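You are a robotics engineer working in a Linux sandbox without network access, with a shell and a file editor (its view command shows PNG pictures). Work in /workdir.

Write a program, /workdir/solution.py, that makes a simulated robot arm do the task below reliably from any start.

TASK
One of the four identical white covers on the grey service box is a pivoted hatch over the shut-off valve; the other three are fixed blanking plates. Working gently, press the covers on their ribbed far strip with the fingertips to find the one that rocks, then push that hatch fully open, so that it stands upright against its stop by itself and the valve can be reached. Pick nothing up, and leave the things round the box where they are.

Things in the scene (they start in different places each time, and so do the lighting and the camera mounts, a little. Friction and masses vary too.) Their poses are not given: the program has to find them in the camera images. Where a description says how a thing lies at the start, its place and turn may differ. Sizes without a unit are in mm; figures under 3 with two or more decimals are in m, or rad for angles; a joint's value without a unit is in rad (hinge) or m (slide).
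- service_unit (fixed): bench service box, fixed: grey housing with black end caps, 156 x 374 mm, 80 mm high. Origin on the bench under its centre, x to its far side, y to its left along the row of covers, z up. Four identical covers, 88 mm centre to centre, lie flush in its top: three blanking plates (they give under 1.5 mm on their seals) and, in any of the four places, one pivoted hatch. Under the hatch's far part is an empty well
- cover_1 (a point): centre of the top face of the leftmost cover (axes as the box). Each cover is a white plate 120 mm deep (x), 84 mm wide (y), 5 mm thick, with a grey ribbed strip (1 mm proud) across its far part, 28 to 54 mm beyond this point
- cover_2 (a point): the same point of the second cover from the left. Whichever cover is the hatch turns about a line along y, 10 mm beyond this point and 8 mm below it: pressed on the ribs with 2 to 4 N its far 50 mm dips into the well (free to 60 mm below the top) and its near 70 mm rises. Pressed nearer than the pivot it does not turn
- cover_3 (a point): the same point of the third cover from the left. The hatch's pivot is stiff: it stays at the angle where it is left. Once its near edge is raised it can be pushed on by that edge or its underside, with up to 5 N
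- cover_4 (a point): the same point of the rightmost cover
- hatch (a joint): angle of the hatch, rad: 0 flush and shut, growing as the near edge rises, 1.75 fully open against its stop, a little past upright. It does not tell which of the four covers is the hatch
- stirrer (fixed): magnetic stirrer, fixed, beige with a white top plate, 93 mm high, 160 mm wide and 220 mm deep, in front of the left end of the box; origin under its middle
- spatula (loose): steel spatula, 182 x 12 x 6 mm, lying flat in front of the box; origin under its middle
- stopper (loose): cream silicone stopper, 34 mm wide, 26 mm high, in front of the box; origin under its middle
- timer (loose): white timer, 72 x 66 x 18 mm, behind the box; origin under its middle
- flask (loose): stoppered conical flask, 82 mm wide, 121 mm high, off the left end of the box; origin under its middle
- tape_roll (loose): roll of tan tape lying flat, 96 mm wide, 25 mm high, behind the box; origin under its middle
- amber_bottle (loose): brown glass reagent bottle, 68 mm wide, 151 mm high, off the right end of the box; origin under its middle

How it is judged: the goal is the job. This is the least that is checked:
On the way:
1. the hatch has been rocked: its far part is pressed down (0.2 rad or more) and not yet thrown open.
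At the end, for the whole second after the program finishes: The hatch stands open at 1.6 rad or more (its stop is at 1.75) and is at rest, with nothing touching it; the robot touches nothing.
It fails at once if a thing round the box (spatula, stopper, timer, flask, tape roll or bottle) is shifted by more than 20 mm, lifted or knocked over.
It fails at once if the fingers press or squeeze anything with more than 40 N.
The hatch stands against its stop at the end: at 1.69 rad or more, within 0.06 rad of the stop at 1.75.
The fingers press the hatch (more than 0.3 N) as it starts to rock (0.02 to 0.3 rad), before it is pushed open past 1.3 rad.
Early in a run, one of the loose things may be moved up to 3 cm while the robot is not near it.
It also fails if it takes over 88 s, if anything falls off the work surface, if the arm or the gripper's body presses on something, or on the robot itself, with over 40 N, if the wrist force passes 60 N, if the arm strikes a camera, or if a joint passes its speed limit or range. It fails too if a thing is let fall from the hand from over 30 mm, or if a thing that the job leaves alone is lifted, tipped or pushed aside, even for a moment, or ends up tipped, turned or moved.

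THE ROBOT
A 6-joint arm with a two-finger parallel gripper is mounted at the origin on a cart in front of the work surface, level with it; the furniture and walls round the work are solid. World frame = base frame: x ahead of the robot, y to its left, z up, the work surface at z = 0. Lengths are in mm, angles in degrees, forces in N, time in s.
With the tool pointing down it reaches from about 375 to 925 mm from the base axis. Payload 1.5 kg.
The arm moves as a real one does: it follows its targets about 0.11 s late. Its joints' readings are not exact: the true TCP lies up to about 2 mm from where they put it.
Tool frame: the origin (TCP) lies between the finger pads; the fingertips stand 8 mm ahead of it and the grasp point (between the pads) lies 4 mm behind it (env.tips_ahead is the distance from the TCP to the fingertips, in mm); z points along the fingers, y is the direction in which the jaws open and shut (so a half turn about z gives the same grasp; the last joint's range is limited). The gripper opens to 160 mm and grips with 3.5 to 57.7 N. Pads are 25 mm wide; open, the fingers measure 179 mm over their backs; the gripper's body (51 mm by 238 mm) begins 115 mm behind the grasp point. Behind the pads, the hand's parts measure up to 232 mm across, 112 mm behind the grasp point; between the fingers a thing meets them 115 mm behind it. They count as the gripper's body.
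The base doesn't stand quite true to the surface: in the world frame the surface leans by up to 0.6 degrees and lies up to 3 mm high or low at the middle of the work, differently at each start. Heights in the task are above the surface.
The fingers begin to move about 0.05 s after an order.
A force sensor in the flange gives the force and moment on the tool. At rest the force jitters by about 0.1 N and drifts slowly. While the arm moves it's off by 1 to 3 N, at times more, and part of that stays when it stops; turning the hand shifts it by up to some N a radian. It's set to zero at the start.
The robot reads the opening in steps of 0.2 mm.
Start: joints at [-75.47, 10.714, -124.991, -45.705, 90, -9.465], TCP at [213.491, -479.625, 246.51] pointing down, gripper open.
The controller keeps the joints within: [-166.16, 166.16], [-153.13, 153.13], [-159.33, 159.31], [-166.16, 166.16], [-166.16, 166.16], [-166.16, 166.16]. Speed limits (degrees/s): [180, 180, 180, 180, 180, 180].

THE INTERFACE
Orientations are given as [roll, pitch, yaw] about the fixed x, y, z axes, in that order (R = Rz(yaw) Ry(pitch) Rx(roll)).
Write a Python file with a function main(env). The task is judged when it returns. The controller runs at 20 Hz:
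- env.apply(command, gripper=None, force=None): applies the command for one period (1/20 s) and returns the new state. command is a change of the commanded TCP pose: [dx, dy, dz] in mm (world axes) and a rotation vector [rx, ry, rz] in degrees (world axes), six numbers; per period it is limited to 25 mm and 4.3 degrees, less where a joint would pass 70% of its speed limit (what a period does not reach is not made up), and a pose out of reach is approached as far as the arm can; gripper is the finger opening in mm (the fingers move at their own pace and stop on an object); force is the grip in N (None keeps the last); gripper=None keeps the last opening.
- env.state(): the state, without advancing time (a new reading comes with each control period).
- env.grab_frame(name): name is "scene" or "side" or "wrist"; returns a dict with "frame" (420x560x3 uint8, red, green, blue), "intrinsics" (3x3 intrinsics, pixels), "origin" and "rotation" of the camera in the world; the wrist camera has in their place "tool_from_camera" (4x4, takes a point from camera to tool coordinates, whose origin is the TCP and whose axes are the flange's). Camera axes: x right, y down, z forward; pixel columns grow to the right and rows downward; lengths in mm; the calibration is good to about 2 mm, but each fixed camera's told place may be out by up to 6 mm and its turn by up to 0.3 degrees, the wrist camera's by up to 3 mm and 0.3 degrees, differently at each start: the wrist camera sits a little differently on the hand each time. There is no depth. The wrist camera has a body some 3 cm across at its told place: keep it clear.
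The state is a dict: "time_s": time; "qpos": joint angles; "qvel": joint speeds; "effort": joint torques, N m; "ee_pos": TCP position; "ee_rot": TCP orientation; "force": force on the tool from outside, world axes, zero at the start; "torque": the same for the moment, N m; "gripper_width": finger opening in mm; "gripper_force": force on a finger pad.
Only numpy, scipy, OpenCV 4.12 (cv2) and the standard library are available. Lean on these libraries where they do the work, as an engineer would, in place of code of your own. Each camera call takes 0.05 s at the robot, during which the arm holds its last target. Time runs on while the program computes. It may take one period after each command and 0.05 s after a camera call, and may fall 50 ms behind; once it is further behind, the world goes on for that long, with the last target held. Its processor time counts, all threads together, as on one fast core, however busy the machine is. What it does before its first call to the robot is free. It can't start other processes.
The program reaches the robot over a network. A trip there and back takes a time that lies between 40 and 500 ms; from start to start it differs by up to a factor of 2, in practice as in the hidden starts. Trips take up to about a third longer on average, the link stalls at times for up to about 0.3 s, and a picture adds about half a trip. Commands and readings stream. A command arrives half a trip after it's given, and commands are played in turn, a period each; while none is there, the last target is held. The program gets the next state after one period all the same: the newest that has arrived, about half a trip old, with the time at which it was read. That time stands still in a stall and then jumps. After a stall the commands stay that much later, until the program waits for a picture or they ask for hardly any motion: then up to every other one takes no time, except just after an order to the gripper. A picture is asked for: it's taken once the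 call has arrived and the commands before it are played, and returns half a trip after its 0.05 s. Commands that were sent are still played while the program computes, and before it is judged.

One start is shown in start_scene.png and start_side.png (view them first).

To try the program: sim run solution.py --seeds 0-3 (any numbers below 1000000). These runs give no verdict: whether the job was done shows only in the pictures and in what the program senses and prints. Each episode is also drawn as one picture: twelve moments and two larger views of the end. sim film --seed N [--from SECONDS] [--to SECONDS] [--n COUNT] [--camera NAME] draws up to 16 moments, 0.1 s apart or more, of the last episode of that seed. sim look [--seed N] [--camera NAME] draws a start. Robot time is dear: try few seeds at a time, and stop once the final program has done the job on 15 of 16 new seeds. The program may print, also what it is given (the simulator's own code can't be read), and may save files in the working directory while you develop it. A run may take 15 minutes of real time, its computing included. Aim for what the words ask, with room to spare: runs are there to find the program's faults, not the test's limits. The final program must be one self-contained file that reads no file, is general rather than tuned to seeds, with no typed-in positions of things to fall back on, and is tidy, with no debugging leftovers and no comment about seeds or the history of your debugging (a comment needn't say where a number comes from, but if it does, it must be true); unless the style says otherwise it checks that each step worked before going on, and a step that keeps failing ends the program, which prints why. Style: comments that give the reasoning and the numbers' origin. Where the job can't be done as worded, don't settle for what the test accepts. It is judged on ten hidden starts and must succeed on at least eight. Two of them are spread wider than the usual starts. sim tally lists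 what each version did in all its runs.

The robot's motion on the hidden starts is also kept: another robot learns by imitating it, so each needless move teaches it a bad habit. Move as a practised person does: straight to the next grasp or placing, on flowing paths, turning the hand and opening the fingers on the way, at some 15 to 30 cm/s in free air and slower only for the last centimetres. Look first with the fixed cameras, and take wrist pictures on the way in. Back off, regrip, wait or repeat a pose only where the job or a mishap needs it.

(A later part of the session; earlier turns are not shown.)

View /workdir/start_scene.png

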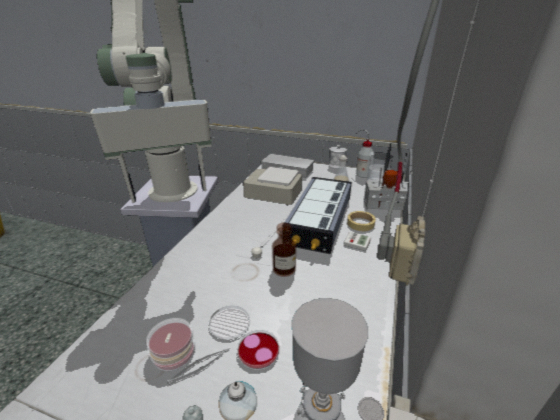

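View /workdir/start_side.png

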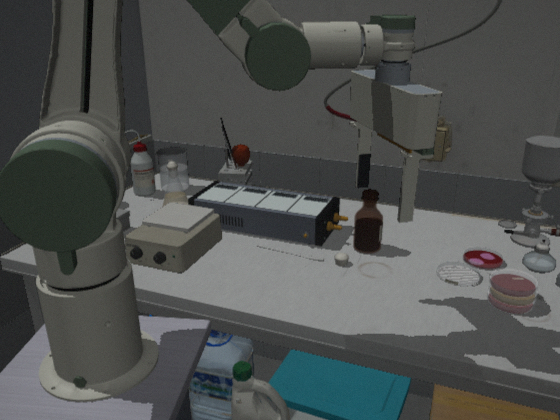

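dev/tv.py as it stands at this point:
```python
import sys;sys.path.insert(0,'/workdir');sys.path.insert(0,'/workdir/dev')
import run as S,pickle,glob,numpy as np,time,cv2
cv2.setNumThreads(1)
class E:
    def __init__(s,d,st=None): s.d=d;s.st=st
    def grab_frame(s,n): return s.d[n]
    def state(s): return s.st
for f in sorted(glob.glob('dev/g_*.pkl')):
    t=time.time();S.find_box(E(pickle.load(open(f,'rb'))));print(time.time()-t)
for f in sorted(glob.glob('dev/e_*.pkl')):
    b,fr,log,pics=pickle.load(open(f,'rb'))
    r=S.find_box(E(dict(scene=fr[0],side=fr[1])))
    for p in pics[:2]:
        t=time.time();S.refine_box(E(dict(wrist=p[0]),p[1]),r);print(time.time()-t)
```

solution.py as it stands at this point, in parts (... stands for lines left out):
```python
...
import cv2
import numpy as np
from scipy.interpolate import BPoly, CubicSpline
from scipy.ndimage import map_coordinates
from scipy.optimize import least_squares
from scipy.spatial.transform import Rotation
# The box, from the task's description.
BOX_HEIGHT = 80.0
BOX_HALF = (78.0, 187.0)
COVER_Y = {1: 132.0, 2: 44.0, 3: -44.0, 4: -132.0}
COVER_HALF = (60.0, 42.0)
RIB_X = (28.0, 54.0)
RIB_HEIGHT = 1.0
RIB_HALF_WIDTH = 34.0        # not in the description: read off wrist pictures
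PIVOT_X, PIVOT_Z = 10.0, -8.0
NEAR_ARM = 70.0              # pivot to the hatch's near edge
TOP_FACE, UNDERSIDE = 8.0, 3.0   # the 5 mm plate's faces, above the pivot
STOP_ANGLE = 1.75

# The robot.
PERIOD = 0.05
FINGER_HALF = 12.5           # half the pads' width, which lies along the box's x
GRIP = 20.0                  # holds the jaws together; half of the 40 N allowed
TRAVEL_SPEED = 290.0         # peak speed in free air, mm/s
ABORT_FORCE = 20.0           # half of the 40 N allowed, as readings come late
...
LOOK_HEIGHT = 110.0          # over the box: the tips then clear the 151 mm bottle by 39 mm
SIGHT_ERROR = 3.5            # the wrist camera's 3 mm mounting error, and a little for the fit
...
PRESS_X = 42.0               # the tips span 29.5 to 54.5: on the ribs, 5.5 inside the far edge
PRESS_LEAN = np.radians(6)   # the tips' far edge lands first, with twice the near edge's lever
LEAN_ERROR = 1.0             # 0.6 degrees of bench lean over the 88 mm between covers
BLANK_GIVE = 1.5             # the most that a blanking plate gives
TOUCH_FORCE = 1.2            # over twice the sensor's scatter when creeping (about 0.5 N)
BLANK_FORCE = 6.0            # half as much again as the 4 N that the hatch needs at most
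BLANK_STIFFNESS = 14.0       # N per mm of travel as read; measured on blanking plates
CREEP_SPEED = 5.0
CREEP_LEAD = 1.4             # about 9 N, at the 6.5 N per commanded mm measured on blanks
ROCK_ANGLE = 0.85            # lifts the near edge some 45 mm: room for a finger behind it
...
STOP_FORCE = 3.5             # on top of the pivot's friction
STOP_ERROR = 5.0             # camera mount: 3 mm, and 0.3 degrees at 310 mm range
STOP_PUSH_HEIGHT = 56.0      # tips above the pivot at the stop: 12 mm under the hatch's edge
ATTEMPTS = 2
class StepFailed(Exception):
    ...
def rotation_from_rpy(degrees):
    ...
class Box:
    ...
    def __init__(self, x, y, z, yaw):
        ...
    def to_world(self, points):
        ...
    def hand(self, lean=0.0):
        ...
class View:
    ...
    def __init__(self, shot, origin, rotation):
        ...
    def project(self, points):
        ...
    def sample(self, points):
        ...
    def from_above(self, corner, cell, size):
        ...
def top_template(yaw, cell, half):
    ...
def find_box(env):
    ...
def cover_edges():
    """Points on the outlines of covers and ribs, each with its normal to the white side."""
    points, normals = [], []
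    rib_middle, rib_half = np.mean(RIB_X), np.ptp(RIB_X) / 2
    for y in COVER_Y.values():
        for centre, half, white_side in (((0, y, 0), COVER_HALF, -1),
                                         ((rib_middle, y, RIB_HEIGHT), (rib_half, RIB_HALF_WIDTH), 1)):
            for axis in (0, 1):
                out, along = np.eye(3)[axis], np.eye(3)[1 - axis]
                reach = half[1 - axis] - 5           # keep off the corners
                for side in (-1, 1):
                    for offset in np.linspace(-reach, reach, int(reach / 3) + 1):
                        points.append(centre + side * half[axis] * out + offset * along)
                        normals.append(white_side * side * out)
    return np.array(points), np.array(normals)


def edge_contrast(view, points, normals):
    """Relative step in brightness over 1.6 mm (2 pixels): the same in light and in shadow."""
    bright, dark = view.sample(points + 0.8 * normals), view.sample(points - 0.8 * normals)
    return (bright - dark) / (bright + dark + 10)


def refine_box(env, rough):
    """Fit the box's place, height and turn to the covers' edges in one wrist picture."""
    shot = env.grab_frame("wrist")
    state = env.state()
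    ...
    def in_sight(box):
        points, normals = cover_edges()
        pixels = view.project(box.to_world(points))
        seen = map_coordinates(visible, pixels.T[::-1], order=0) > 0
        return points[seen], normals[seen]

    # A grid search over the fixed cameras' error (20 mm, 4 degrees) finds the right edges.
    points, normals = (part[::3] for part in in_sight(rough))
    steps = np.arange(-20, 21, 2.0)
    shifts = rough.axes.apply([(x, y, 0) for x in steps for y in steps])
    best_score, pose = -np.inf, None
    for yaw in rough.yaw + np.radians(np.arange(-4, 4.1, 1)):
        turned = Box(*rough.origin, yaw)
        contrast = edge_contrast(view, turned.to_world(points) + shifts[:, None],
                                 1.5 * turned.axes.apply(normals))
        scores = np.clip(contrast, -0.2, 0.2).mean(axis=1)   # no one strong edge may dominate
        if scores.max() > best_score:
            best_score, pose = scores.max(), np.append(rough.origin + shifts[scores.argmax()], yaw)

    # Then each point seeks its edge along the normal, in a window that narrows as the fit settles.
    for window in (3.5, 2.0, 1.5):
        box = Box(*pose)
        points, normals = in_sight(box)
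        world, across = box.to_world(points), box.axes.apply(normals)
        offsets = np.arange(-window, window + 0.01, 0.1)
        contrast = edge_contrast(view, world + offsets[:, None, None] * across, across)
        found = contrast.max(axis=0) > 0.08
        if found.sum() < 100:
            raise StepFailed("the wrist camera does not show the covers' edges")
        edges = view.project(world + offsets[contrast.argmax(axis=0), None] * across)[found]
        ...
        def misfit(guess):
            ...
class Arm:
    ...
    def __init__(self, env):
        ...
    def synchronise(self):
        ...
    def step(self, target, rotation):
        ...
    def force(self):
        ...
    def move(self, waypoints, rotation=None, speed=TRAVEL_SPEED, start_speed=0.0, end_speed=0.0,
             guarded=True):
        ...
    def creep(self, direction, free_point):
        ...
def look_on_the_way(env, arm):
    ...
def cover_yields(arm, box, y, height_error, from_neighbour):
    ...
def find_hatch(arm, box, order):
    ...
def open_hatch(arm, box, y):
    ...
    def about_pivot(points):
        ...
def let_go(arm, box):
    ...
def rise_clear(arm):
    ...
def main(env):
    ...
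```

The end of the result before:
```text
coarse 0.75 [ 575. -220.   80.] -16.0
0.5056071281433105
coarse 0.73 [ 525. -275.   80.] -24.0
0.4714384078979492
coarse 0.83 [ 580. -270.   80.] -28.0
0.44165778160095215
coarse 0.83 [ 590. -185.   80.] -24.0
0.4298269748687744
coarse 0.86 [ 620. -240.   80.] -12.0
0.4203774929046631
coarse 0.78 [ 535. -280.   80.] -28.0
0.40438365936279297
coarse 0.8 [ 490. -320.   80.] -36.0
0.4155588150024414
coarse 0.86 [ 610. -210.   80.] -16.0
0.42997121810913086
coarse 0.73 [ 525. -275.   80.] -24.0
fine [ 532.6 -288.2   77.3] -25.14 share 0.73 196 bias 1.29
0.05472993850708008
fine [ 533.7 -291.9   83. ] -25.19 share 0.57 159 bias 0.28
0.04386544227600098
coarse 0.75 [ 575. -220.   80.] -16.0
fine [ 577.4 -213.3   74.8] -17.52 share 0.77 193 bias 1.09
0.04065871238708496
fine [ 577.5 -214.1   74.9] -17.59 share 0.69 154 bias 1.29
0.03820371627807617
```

```bash
cd /workdir; cat > dev/ov.py <<'E'
import sys;sys.path.insert(0,'/workdir/dev')
import run as S,pickle,glob,numpy as np,cv2
class E:
    def __init__(s,d,st=None): s.d=d;s.st=st
    def grab_frame(s,n): return s.d[n]
    def state(s): return s.st
out=[]
for f in sorted(glob.glob('dev/e_*.pkl')):
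    b,fr,log,pics=pickle.load(open(f,'rb'))
    r=S.find_box(E(dict(scene=fr[0],side=fr[1])))
    p=pics[0];B=S.refine_box(E(dict(wrist=p[0]),p[1]),r)
    tool=S.rotation_from_rpy(p[1]['ee_rot']);m=p[0]['tool_from_camera']
    v=S.View(p[0],p[1]['ee_pos']+tool.apply(m[:3,3]),tool.as_matrix()@m[:3,:3])
    im=cv2.resize(p[0]['frame'][...,::-1],None,fx=5,fy=5,interpolation=cv2.INTER_CUBIC)
    im=cv2.convertScaleAbs(im,alpha=1.4)
    for q in v.project(B.to_world(S.cover_edges()[0])): cv2.circle(im,tuple(((q+.5)*5).astype(int).tolist()),2,(0,0,255),-1)
    out.append(im[700:1750,:1800])
cv2.imwrite('dev/m.png',np.vstack(out))
E
python3 dev/ov.py
```

View /workdir/dev/m.png

```text
coarse 0.73 [ 525. -275.   80.] -24.0
fine [ 532.6 -288.2   77.3] -25.14 share 0.73 196 bias 1.29
coarse 0.75 [ 575. -220.   80.] -16.0
fine [ 577.4 -213.3   74.8] -17.52 share 0.77 193 bias 1.09
```

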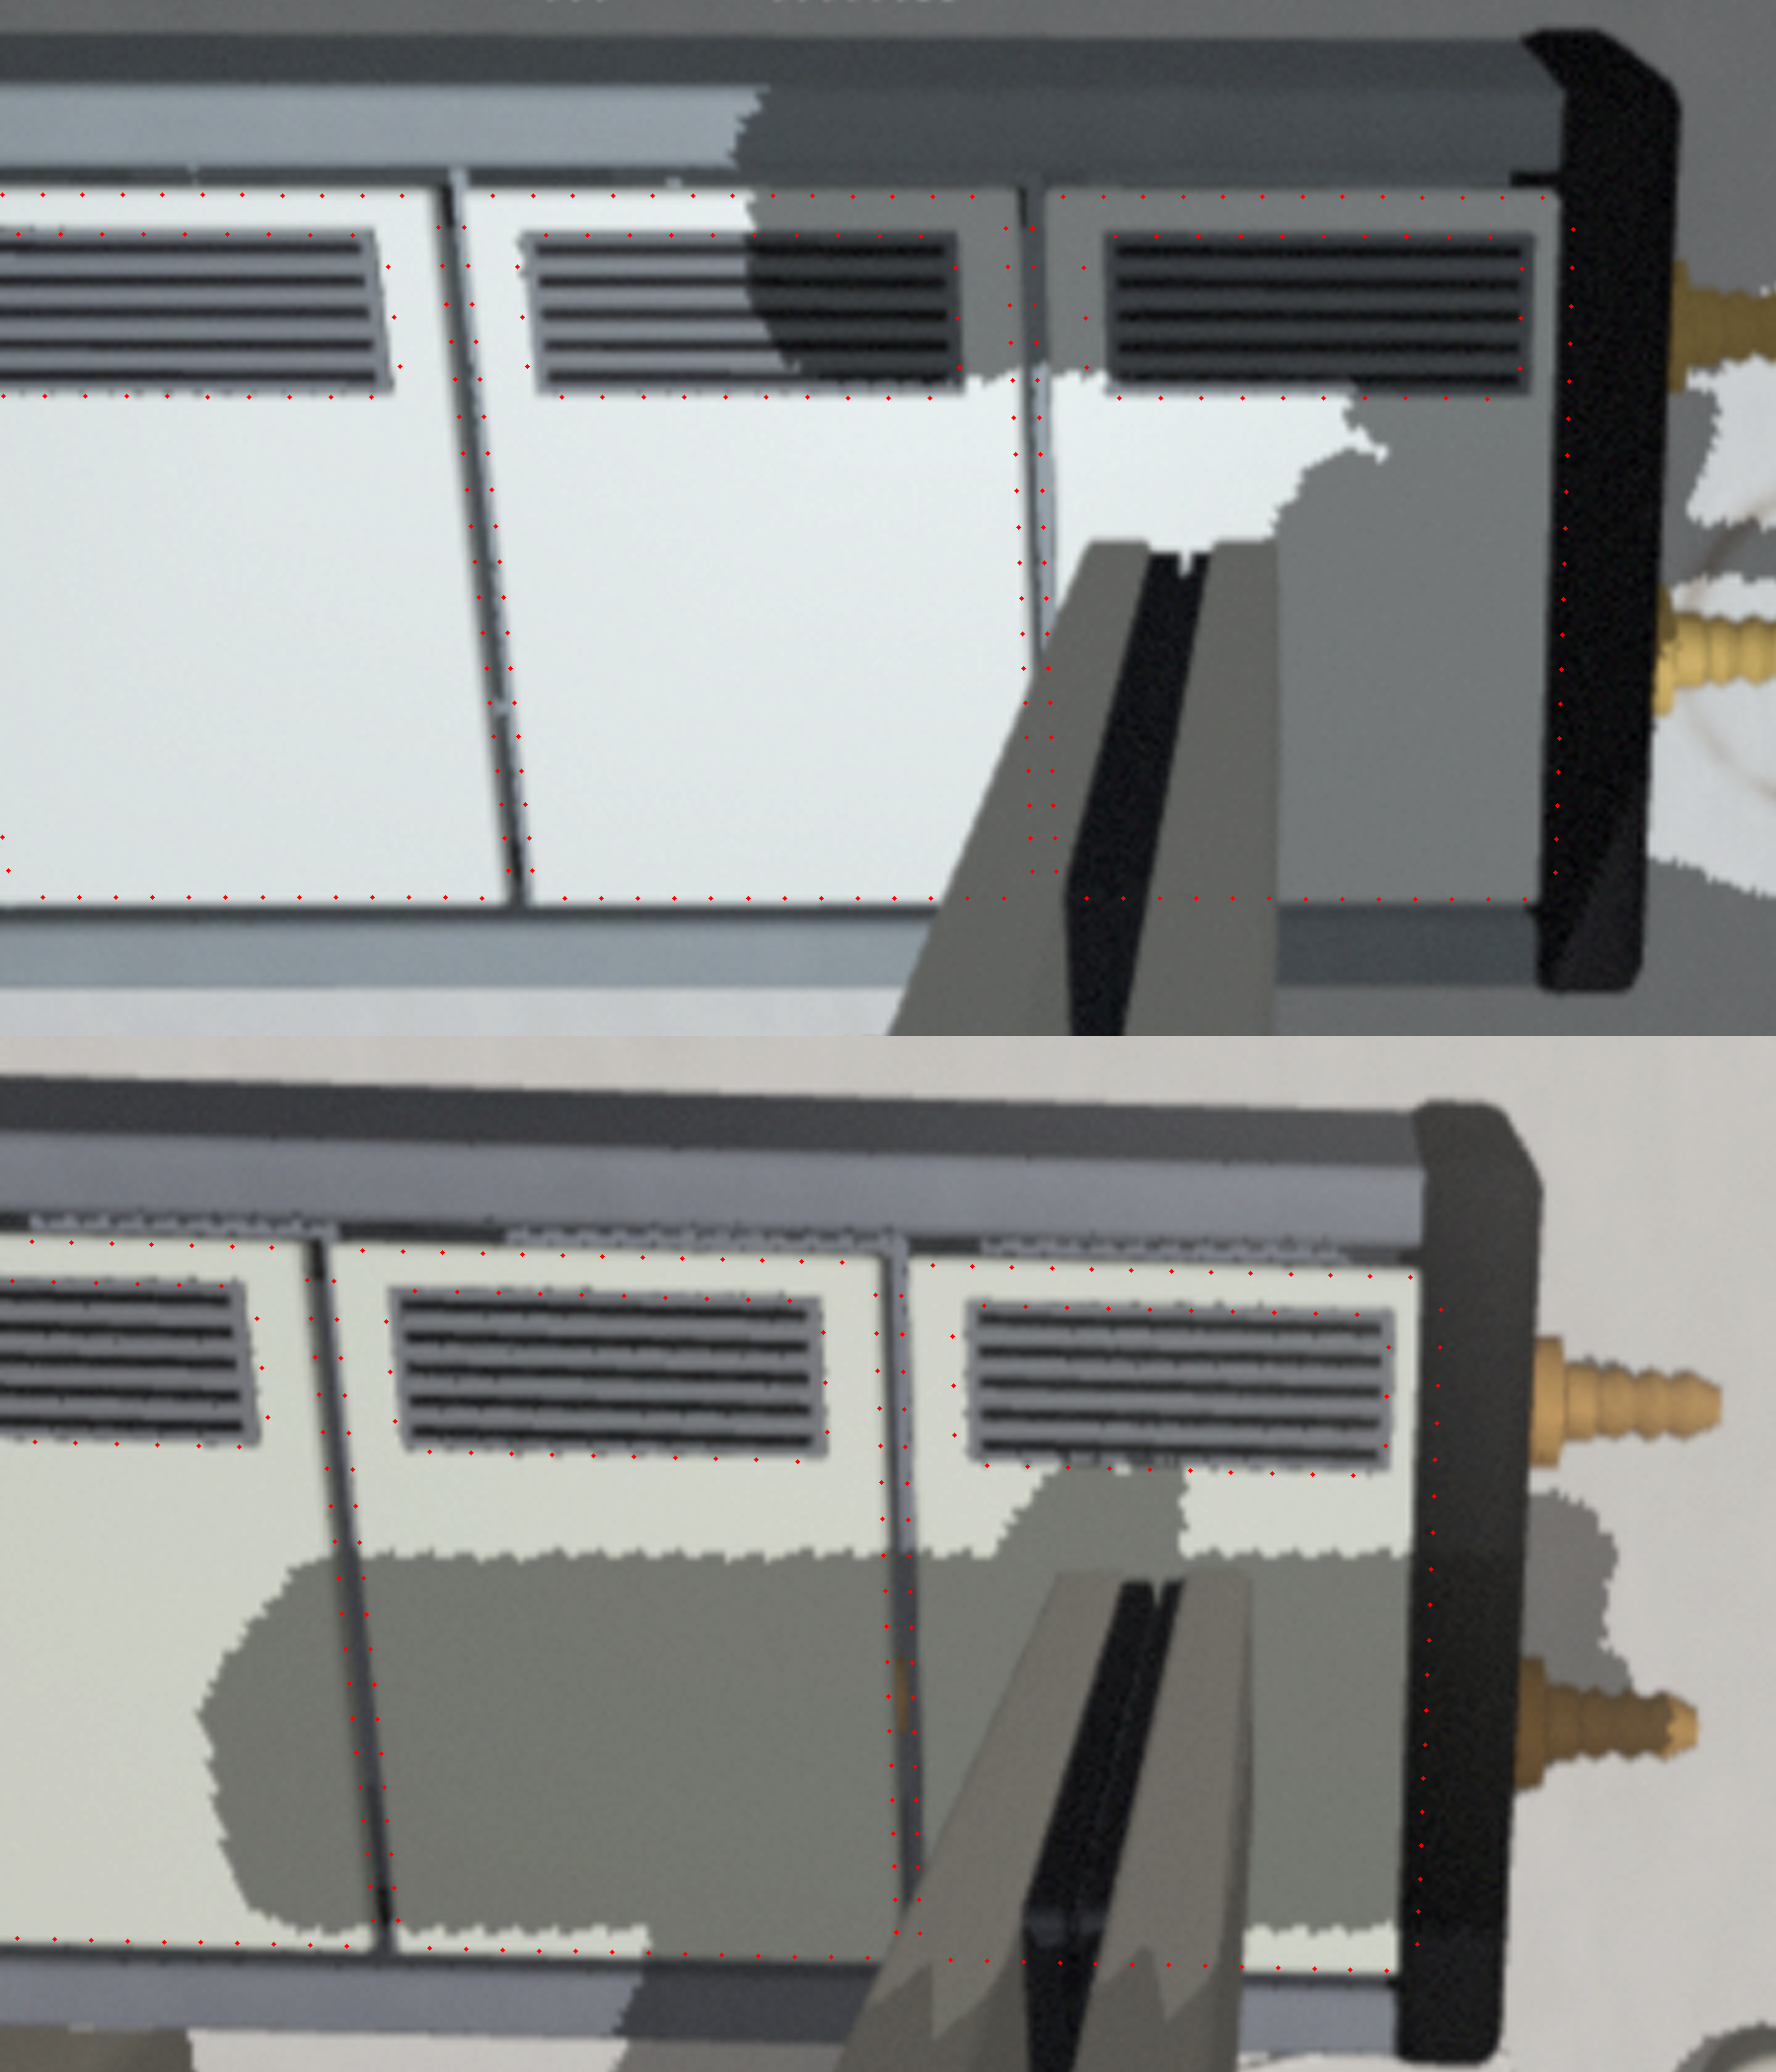

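```bash
cd /workdir; python3 - <<'E'
s=open('solution.py').read()
s=s.replace('''    return np.array(points), np.array(normals)
''','''    points, normals = np.array(points), np.array(normals)
    # The end caps overlap the row's two outer edges.
    exposed = abs(points[:, 1]) < COVER_Y[1] + COVER_HALF[1] - 1
    return points[exposed], normals[exposed]
''')
s=s.replace('''def edge_contrast(view, points, normals):
    """Relative step in brightness over 1.6 mm (2 pixels): the same in light and in shadow."""
    bright, dark = view.sample(points + 0.8 * normals), view.sample(points - 0.8 * normals)
    return (bright - dark) / (bright + dark + 10)
''','''def edge_step(view, points, reach):
    """The step in brightness from `points - reach` to `points + reach`, plain and relative.

    The relative step is the same in light and in shadow; the plain one peaks on the edge.
    """
    bright, dark = view.sample(points + reach), view.sample(points - reach)
    return bright - dark, (bright - dark) / (bright + dark + 10)
''')
s=s.replace('''        contrast = edge_contrast(view, turned.to_world(points) + shifts[:, None],
                                 1.5 * turned.axes.apply(normals))''','''        _, contrast = edge_step(view, turned.to_world(points) + shifts[:, None],
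                                1.5 * turned.axes.apply(normals))''')
s=s.replace('''        contrast = edge_contrast(view, world + offsets[:, None, None] * across, across)
        found = contrast.max(axis=0) > 0.08''','''        step, contrast = edge_step(view, world + offsets[:, None, None] * across, 0.6 * across)
        found = contrast.max(axis=0) > 0.06''')
s=s.replace("offsets[contrast.argmax(axis=0), None]","offsets[step.argmax(axis=0), None]")
s=s.replace("RIB_HALF_WIDTH = 34.0 ","RIB_HALF_WIDTH = 34.0 ")
open('solution.py','w').write(s)
E
python3 dev/mk.py; python3 dev/tv.py | grep fine; python3 dev/ov.py >/dev/null
```

View /workdir/dev/m.png

```text
fine [ 533.6 -291.    83.6] -25.13 share 0.89 178 bias 0.18
fine [ 533.8 -292.    83.3] -25.16 share 0.87 140 bias 0.06
fine [ 578.6 -215.9   79.6] -17.49 share 0.84 171 bias 0.01
fine [ 579.1 -216.9   80. ] -17.54 share 0.85 131 bias 0.04
```

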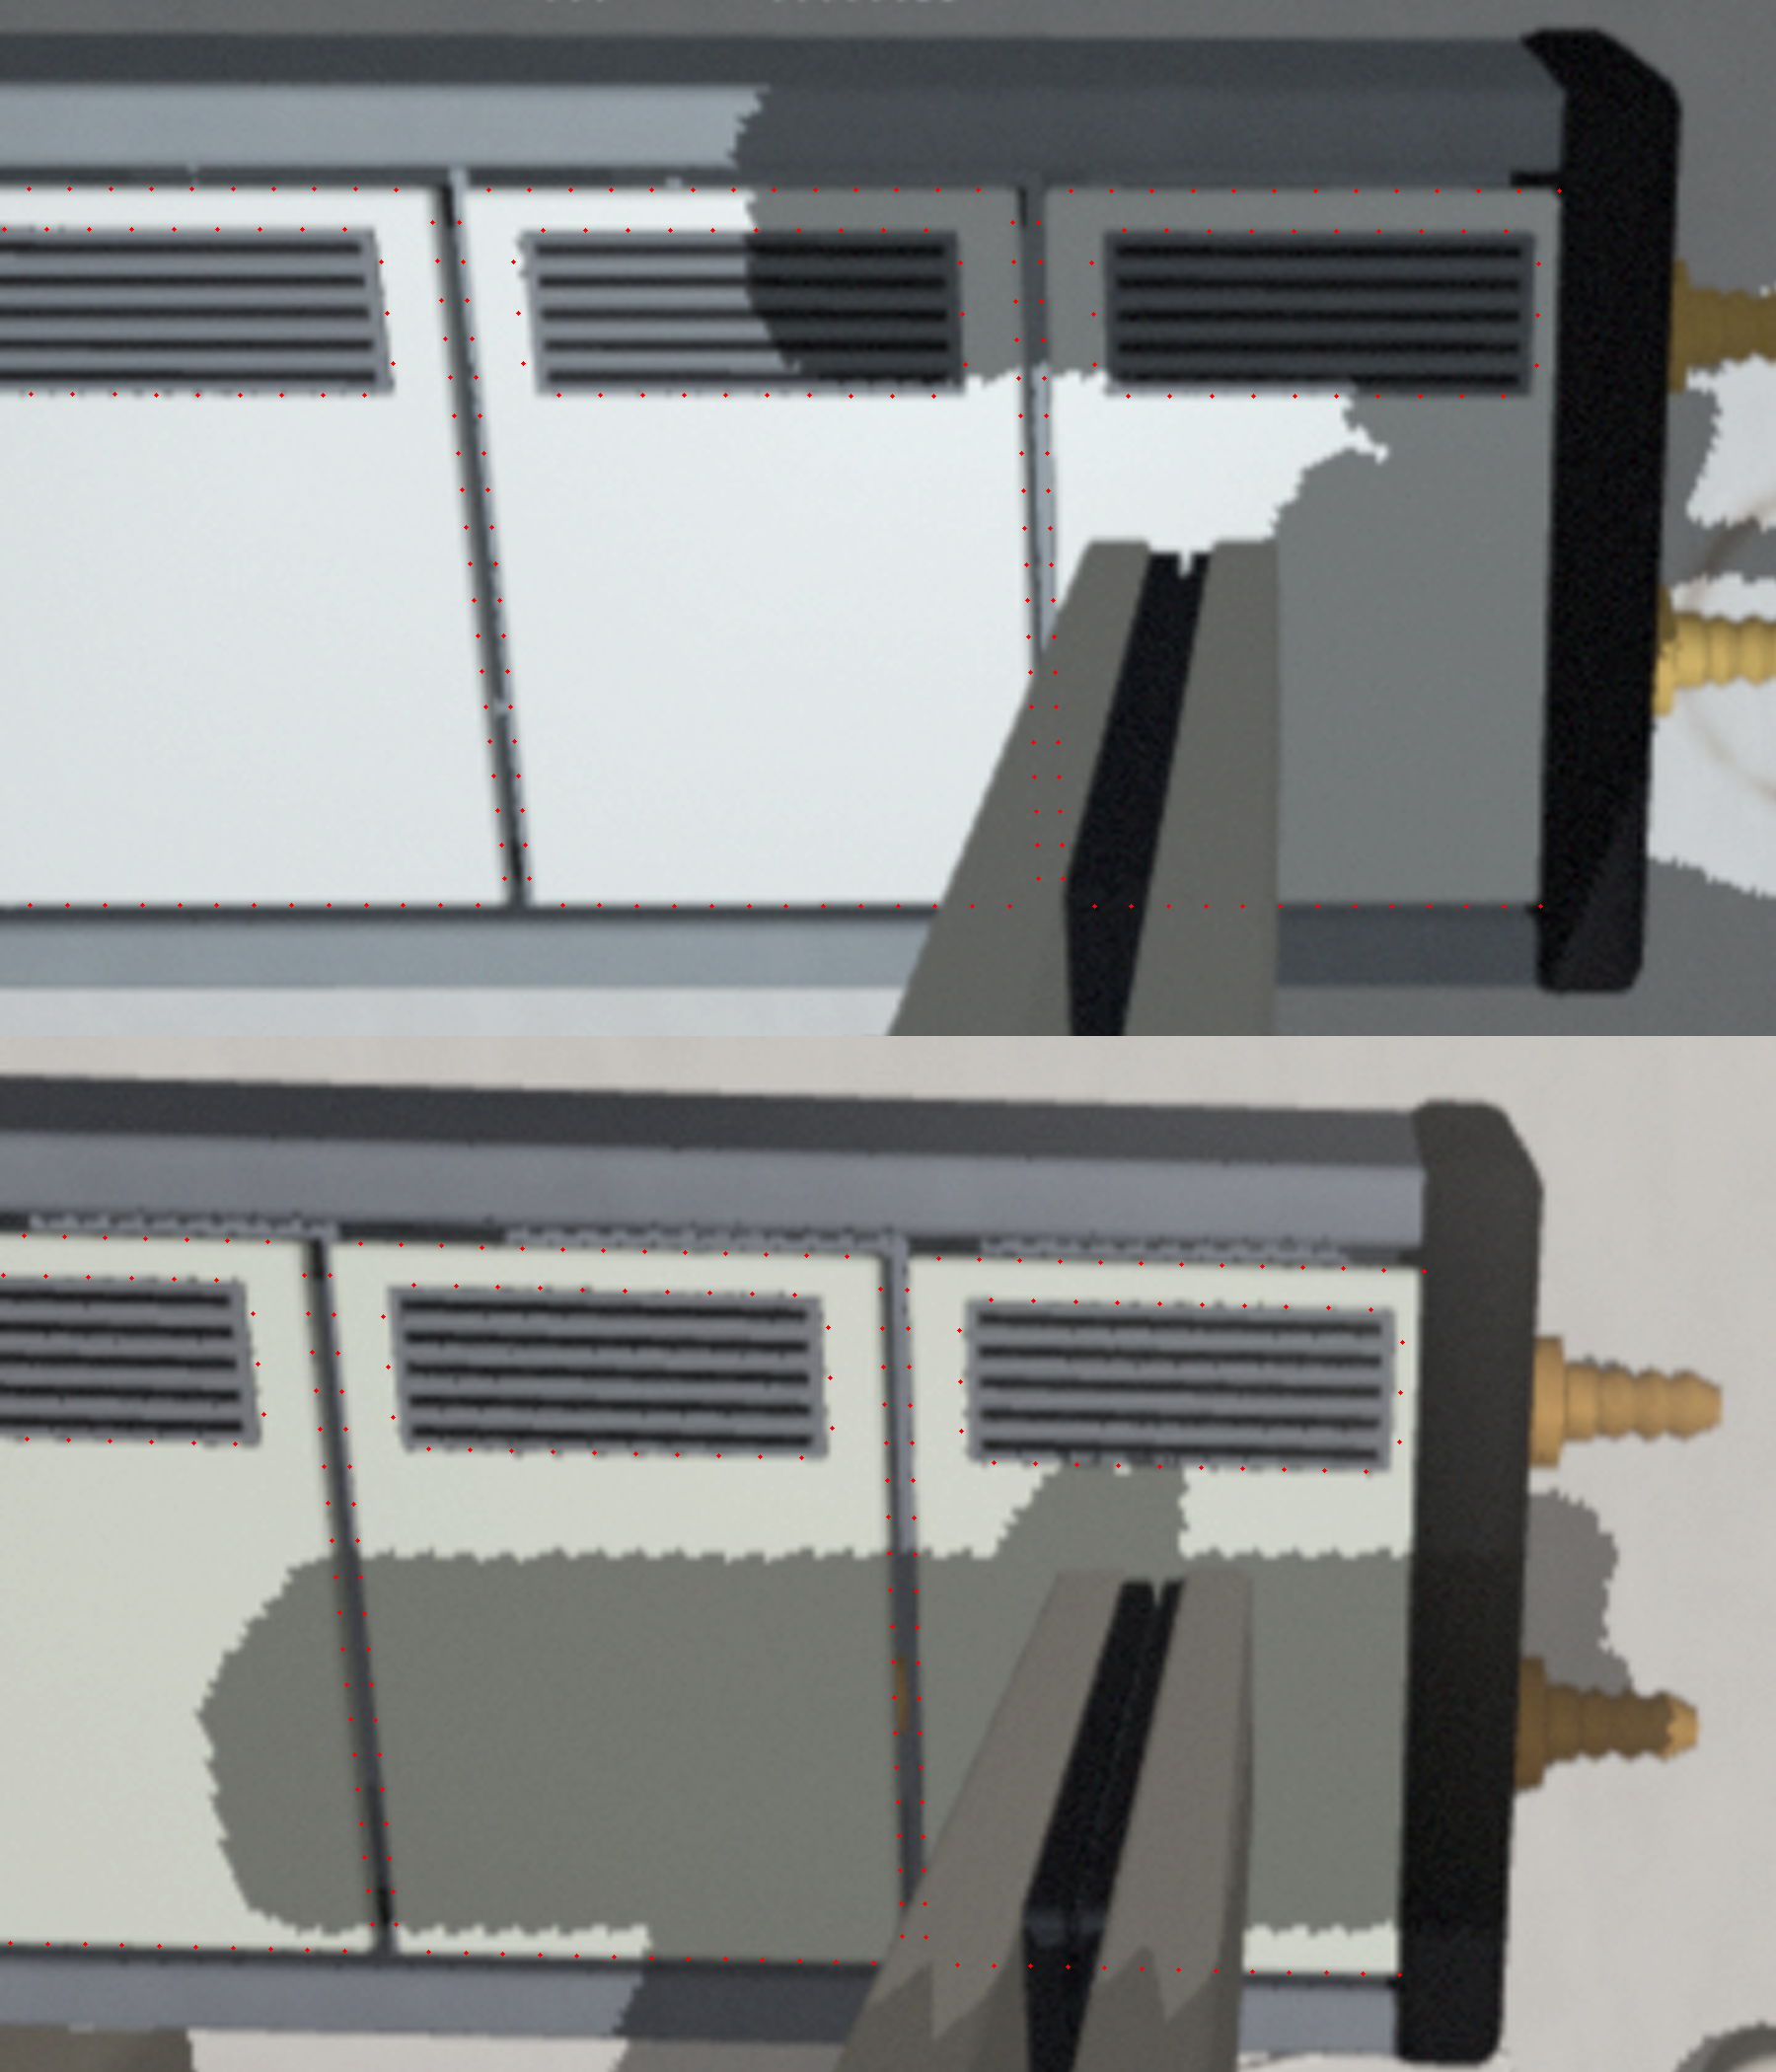

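```bash
cd /workdir; sed -i 's/RIB_HALF_WIDTH = 34.0/RIB_HALF_WIDTH = 33.0/' solution.py; python3 dev/mk.py; python3 dev/tv.py | grep fine; sim run dev/run.py --seeds 1-3
cat > dev/pl.py <<'E'
import pickle,glob,sys,numpy as np,cv2
from scipy.spatial.transform import Rotation as Ro
n=int(sys.argv[1]);rows=[]
for f in sorted(glob.glob('dev/r_*.pkl'))[-n:]:
    R=pickle.load(open(f,'rb'));b=R['box'];ax=Ro.from_euler('z',b[3]).inv();o=np.array([b[0],b[1],R.get('z',b[2])])
    t=np.array([s['time_s'] for c,s in R['log']])
    P=np.array([ax.apply(s['ee_pos']+Ro.from_euler('xyz',s['ee_rot'],degrees=True).apply([0,0,8])-o) for c,s in R['log']])
    F=ax.apply(np.array([s['force'] for c,s in R['log']])-R['pics'][2][2]['force'])
    im=np.full((420,1300,3),255,np.uint8)
    for k in range(-10,20,5): cv2.line(im,(0,300-k*12),(1300,300-k*12),(200,)*3 if k else (120,)*3)
    for k in range(26): cv2.line(im,(k*50,0),(k*50,420),(230,)*3);cv2.putText(im,str(k),(k*50,415),0,.4,(0,0,0))
    for y,c in ((F[:,0]*12,(0,0,255)),(F[:,1]*12,(0,190,0)),(F[:,2]*12,(255,0,0)),(P[:,2]*3,(0,0,0)),(P[:,0]*1.2,(200,0,200))):
        cv2.polylines(im,[np.c_[t*50,300-y].astype(np.int32)],False,c,1,cv2.LINE_AA)
    rows.append(np.hstack([im,R['pics'][-3][1]['frame'][...,::-1]]))
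cv2.imwrite('dev/m.png',np.vstack(rows))
E
python3 dev/pl.py 3
```

View /workdir/dev/m.png

```text
fine [ 533.6 -291.6   84.4] -25.17 share 0.93 177 bias 0.1
fine [ 533.9 -292.8   84.3] -25.29 share 0.91 140 bias 0.05
fine [ 578.6 -215.9   79.6] -17.48 share 0.92 171 bias -0.03
fine [ 579.1 -216.9   80.1] -17.51 share 0.92 131 bias 0.0
seed 1: ran (18.28 s, 0.49 s of it while the program computed)
  peaks (forces smoothed over 0.04 s; joint_speed as a share of its limit): {'wrist_N': 15.09, 'joint_speed': 0.28}
  printed:
    coarse 0.75 [ 575. -220.   80.] -16.0
    fine [ 579.1 -216.2   80.2] -17.53 share 0.95 174 bias 0.06
    blank -132.0 dz -3.06 t 7.075
    hatch -44.0 touch -0.28 depth 2.64 F 2.4 t 9.625
    stop at 0.31 F 4.6 t 15.425
    Cover 3 is the hatch; it stands against its stop.
    end 16.1833
seed 2: ran (24.02 s, 0.53 s of it while the program computed)
  peaks (forces smoothed over 0.04 s; joint_speed as a share of its limit): {'wrist_N': 15.43, 'joint_speed': 0.28}
  printed:
    coarse 0.83 [ 580. -270.   80.] -28.0
    fine [ 579.4 -278.5   79.1] -27.26 share 0.93 178 bias -0.1
    blank -132.0 dz -2.41 t 7.4333
    blank -44.0 dz 0.49 t 9.425
    blank 44.0 dz 0.65 t 11.4833
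    hatch 132.0 touch 1.54 depth 3.04 F 1.8 t 14.7833
    stop at 0.55 F 4.0 t 20.925
    Cover 1 is the hatch; it stands against its stop.
    end 21.7333
seed 3: ran (21.03 s, 0.47 s of it while the program computed)
  peaks (forces smoothed over 0.04 s; joint_speed as a share of its limit): {'wrist_N': 15.83, 'joint_speed': 0.28}
  printed:
    coarse 0.83 [ 590. -185.   80.] -24.0
    fine [ 593.9 -184.6   80.9] -24.33 share 0.89 176 bias 0.17
    blank -132.0 dz -4.19 t 7.75
    blank -44.0 dz 0.63 t 9.5417
    hatch 44.0 touch -0.54 depth 2.65 F 1.7 t 12.35
    stop at -1.94 F 4.7 t 17.9
    Cover 2 is the hatch; it stands against its stop.
    end 18.7
seed 1 drawn, picture: /workdir/pics/film_13_1.png
seed 2 drawn, picture: /workdir/pics/film_13_2.png
seed 3 drawn, picture: /workdir/pics/film_13_3.png
3 run
```

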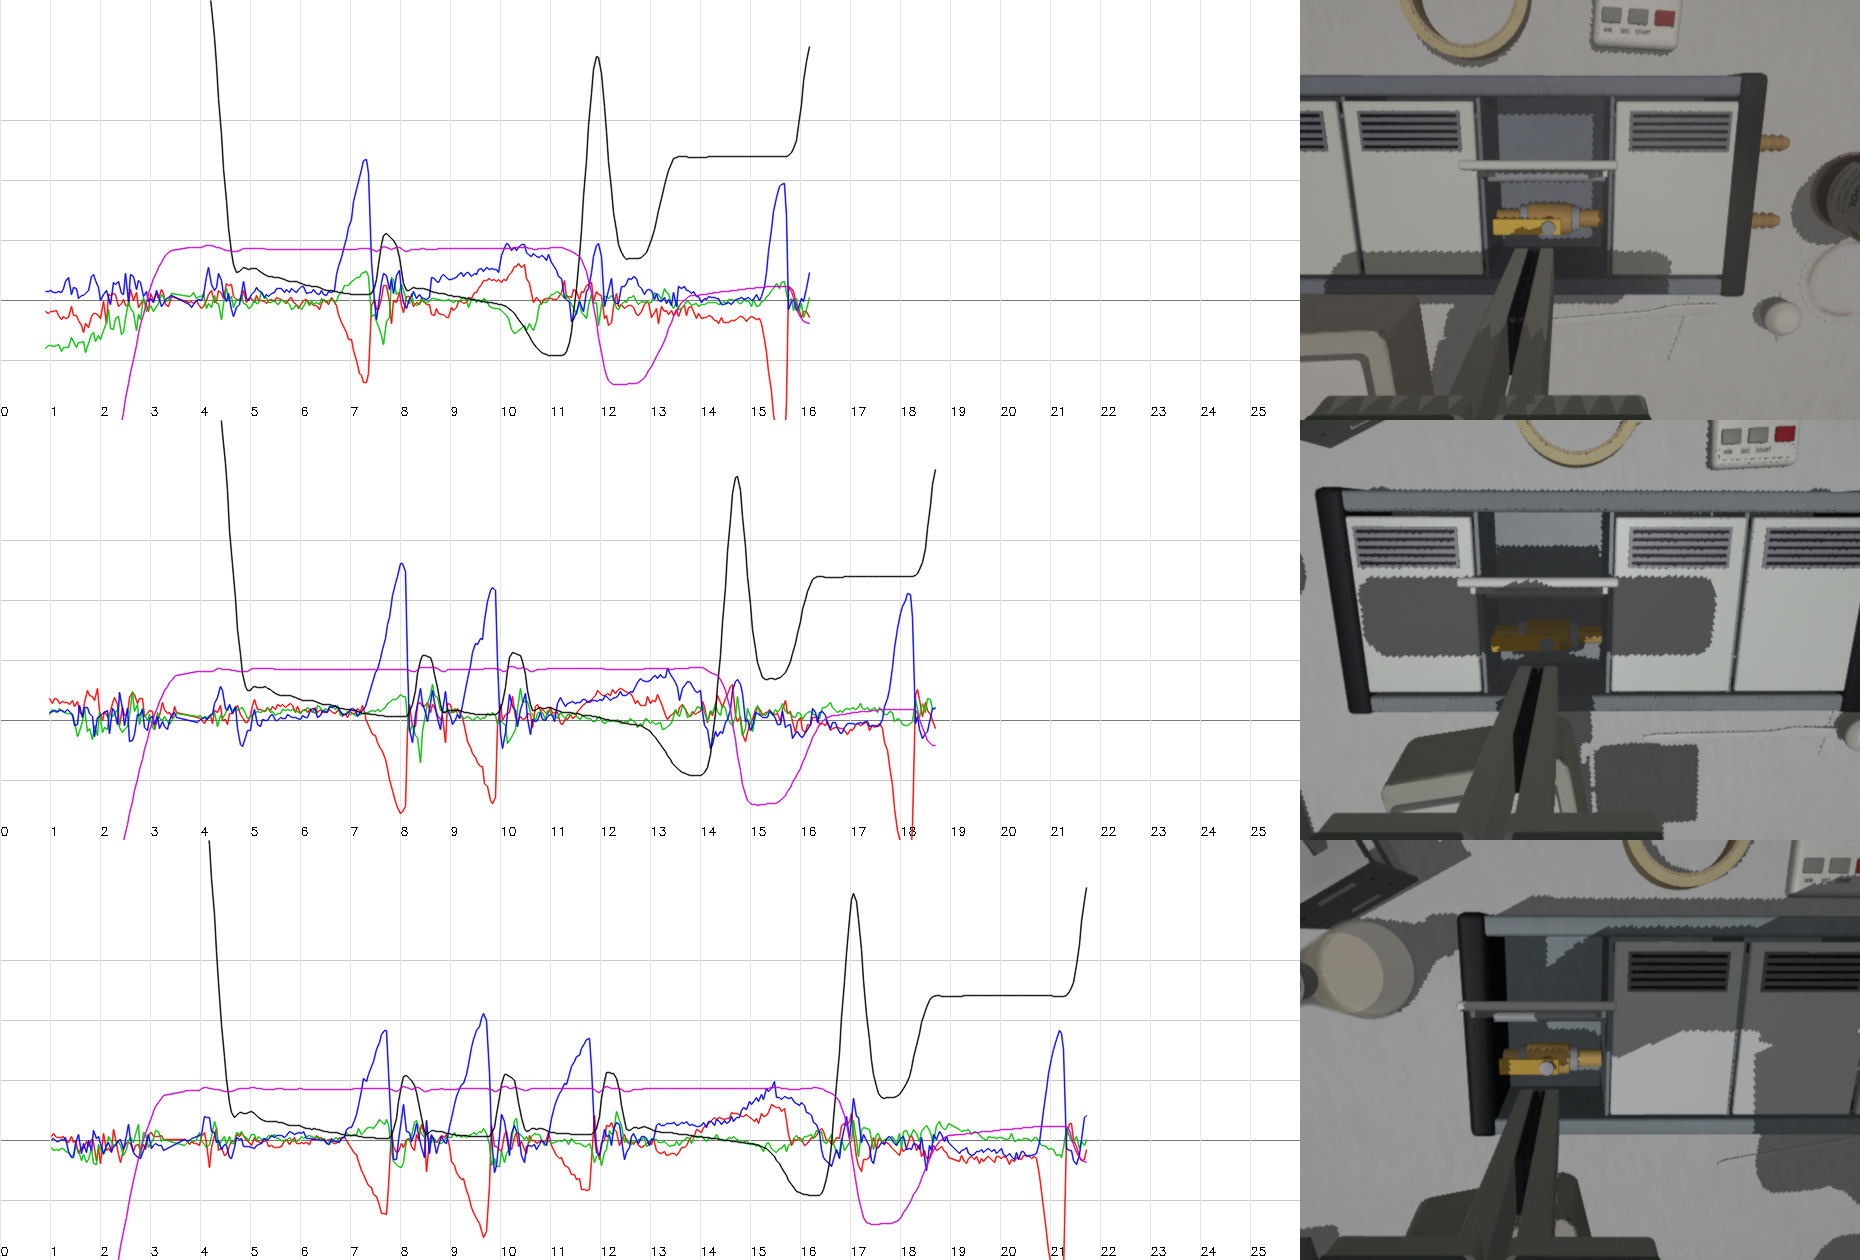

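```bash
cd /workdir; sim film --seed 1 --from 10.6 --to 14 --n 16 --camera scene;  sim film --seed 1 --from 10.6 --to 14 --n 12 --camera side; cat > dev/dyn.py <<'E'
import pickle,glob,numpy as np
np.set_printoptions(precision=2,suppress=True,linewidth=200)
R=pickle.load(open(sorted(glob.glob('dev/r_*.pkl'))[0],'rb'))
z=np.cumsum([c[2] for c,s in R['log']])
for i,(c,s) in enumerate(R['log']):
    if 3.7<s['time_s']<5.6 or 6.9<s['time_s']<8.7: print(round(s['time_s'],2),c[2].round(2),(z[i]+246.51).round(2),s['ee_pos'][2].round(2),s['force'])
E
python3 dev/dyn.py
```

```text
picture: /workdir/pics/part_0_1.png
picture: /workdir/pics/part_1_1.png
3.78 -0.19 199.02 199.19 [ 2.05  3.84 -1.02]
3.83 -1.19 197.82 199.21 [ 2.16  3.88 -1.29]
3.88 -2.85 194.97 199.28 [ 2.05  4.19 -1.01]
3.92 -4.82 190.15 199.33 [ 2.13  3.65 -0.74]
3.98 -6.83 183.33 199.29 [ 1.86  3.87 -0.61]
4.03 -8.63 174.7 198.86 [ 1.54  4.   -0.67]
4.08 -10.06 164.64 198.18 [ 1.78  4.21 -0.32]
4.12 -10.97 153.66 196.17 [1.92 2.84 1.3 ]
4.17 -11.3 142.36 191.56 [2.46 3.1  2.06]
4.23 -11.02 131.34 182.49 [2.69 2.64 0.62]
4.28 -10.14 121.2 172.55 [2.01 3.91 0.11]
4.33 -8.76 112.44 163.53 [1.9  3.23 0.37]
4.38 -6.99 105.45 152.14 [2.83 3.02 1.53]
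4.42 -5.02 100.43 140.43 [2.18 1.8  0.98]
4.47 -3.07 97.37 128.92 [ 2.18  3.18 -0.22]
4.53 -1.43 95.94 118.29 [ 3.73  3.97 -0.8 ]
4.58 -0.44 95.5 109.14 [ 3.31  3.15 -0.13]
4.63 -0.25 95.25 100.89 [ 3.49  3.42 -1.48]
4.67 -0.25 95.0 96.95 [ 2.22  2.82 -2.02]
4.73 -0.25 94.75 94.39 [ 2.18  3.55 -1.27]
4.78 -0.25 94.5 94.45 [ 2.15  3.46 -1.01]
4.83 -0.25 94.25 95.29 [ 2.3   3.82 -0.14]
4.88 -0.25 94.0 95.92 [2.76 3.02 0.9 ]
4.92 -0.25 93.75 95.58 [ 1.8   3.2  -0.51]
4.97 -0.25 93.5 95.3 [ 2.07  2.8  -0.67]
5.03 -0.25 93.25 95.56 [ 2.08  3.   -0.23]
5.08 -0.25 93.0 95.76 [1.96 3.57 0.04]
5.12 -0.2 92.8 95.55 [2.38 3.16 0.35]
5.17 -0.1 92.7 94.98 [1.97 3.25 0.12]
5.23 -0.05 92.65 94.24 [ 2.27  4.23 -0.06]
5.28 -0.03 92.62 93.67 [ 2.    3.64 -0.49]
5.33 -0.17 92.45 93.26 [ 1.89  3.77 -0.23]
5.38 -0.25 92.2 93.01 [ 2.03  3.29 -0.41]
5.42 -0.25 91.95 92.82 [ 2.14  3.29 -0.15]
5.48 -0.25 91.7 92.74 [ 2.01  3.58 -0.04]
5.53 -0.18 91.52 92.71 [2.26 3.18 0.3 ]
5.58 -0.1 91.42 92.63 [2.11 3.14 0.27]
6.92 -0.14 86.19 87.34 [-0.08  5.5   4.42]
6.97 -0.12 86.07 87.23 [-0.67  5.68  5.36]
7.03 -0.12 85.95 87.09 [-0.54  5.98  6.08]
7.08 -0.13 85.82 86.99 [-1.39  6.31  7.5 ]
7.12 0.18 86.0 86.97 [-2.09  6.83  8.56]
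7.18 1.13 87.13 86.92 [-3.16  7.16  9.5 ]
7.22 2.67 89.8 86.91 [-3.18  7.46 10.17]
7.28 4.23 94.03 86.89 [-3.71  7.77 10.92]
7.33 4.79 98.81 86.89 [-3.69  7.85 11.03]
7.38 3.8 102.61 86.92 [-3.16  7.2   9.91]
7.42 2.07 104.68 87.44 [1.29 2.31 2.51]
7.48 0.61 105.29 89.38 [ 1.81  2.35 -0.83]
7.53 0.28 105.57 91.99 [ 0.83  2.02 -2.33]
7.58 0.26 105.84 97.08 [ 0.7   1.65 -1.05]
7.63 -0.96 104.88 103.54 [1.38 0.68 0.76]
7.67 -2.7 102.17 106.56 [ 2.2  -0.39  1.54]
7.72 -3.95 98.22 107.44 [2.73 1.45 1.37]
7.78 -3.92 94.3 106.36 [1.53 2.14 0.22]
7.83 -2.68 91.62 105.72 [0.84 5.92 1.02]
7.88 -1.28 90.33 104.98 [ 2.6   5.12 -0.16]
7.92 -0.4 89.93 103.31 [2.03 4.02 1.38]
7.98 -0.25 89.68 99.2 [2.94 3.99 1.8 ]
8.03 -0.25 89.43 95.12 [ 2.11  4.87 -0.04]
8.07 -0.25 89.18 90.72 [ 1.36  4.58 -0.89]
8.12 -0.25 88.93 88.34 [ 2.38  3.42 -1.4 ]
8.18 -0.25 88.68 88.22 [ 2.28  3.11 -0.56]
8.23 -0.25 88.43 89.01 [ 2.29  4.02 -0.38]
8.28 -0.25 88.18 89.25 [1.58 3.45 0.03]
8.33 -0.25 87.93 88.88 [ 1.8   3.13 -0.52]
8.38 -0.25 87.68 88.85 [ 1.68  3.32 -0.22]
8.43 -0.25 87.43 89.04 [ 2.16  3.73 -0.43]
8.47 -0.2 87.23 88.94 [ 2.04  3.35 -0.52]
8.53 -0.1 87.13 88.54 [ 1.7   3.41 -0.66]
8.58 -0.05 87.08 88.12 [ 1.76  3.5  -0.49]
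8.63 -0.18 86.91 87.87 [1.   4.03 1.22]
8.68 -0.21 86.69 87.71 [0.93 4.   1.08]
```

View /workdir/pics/part_0_1.png

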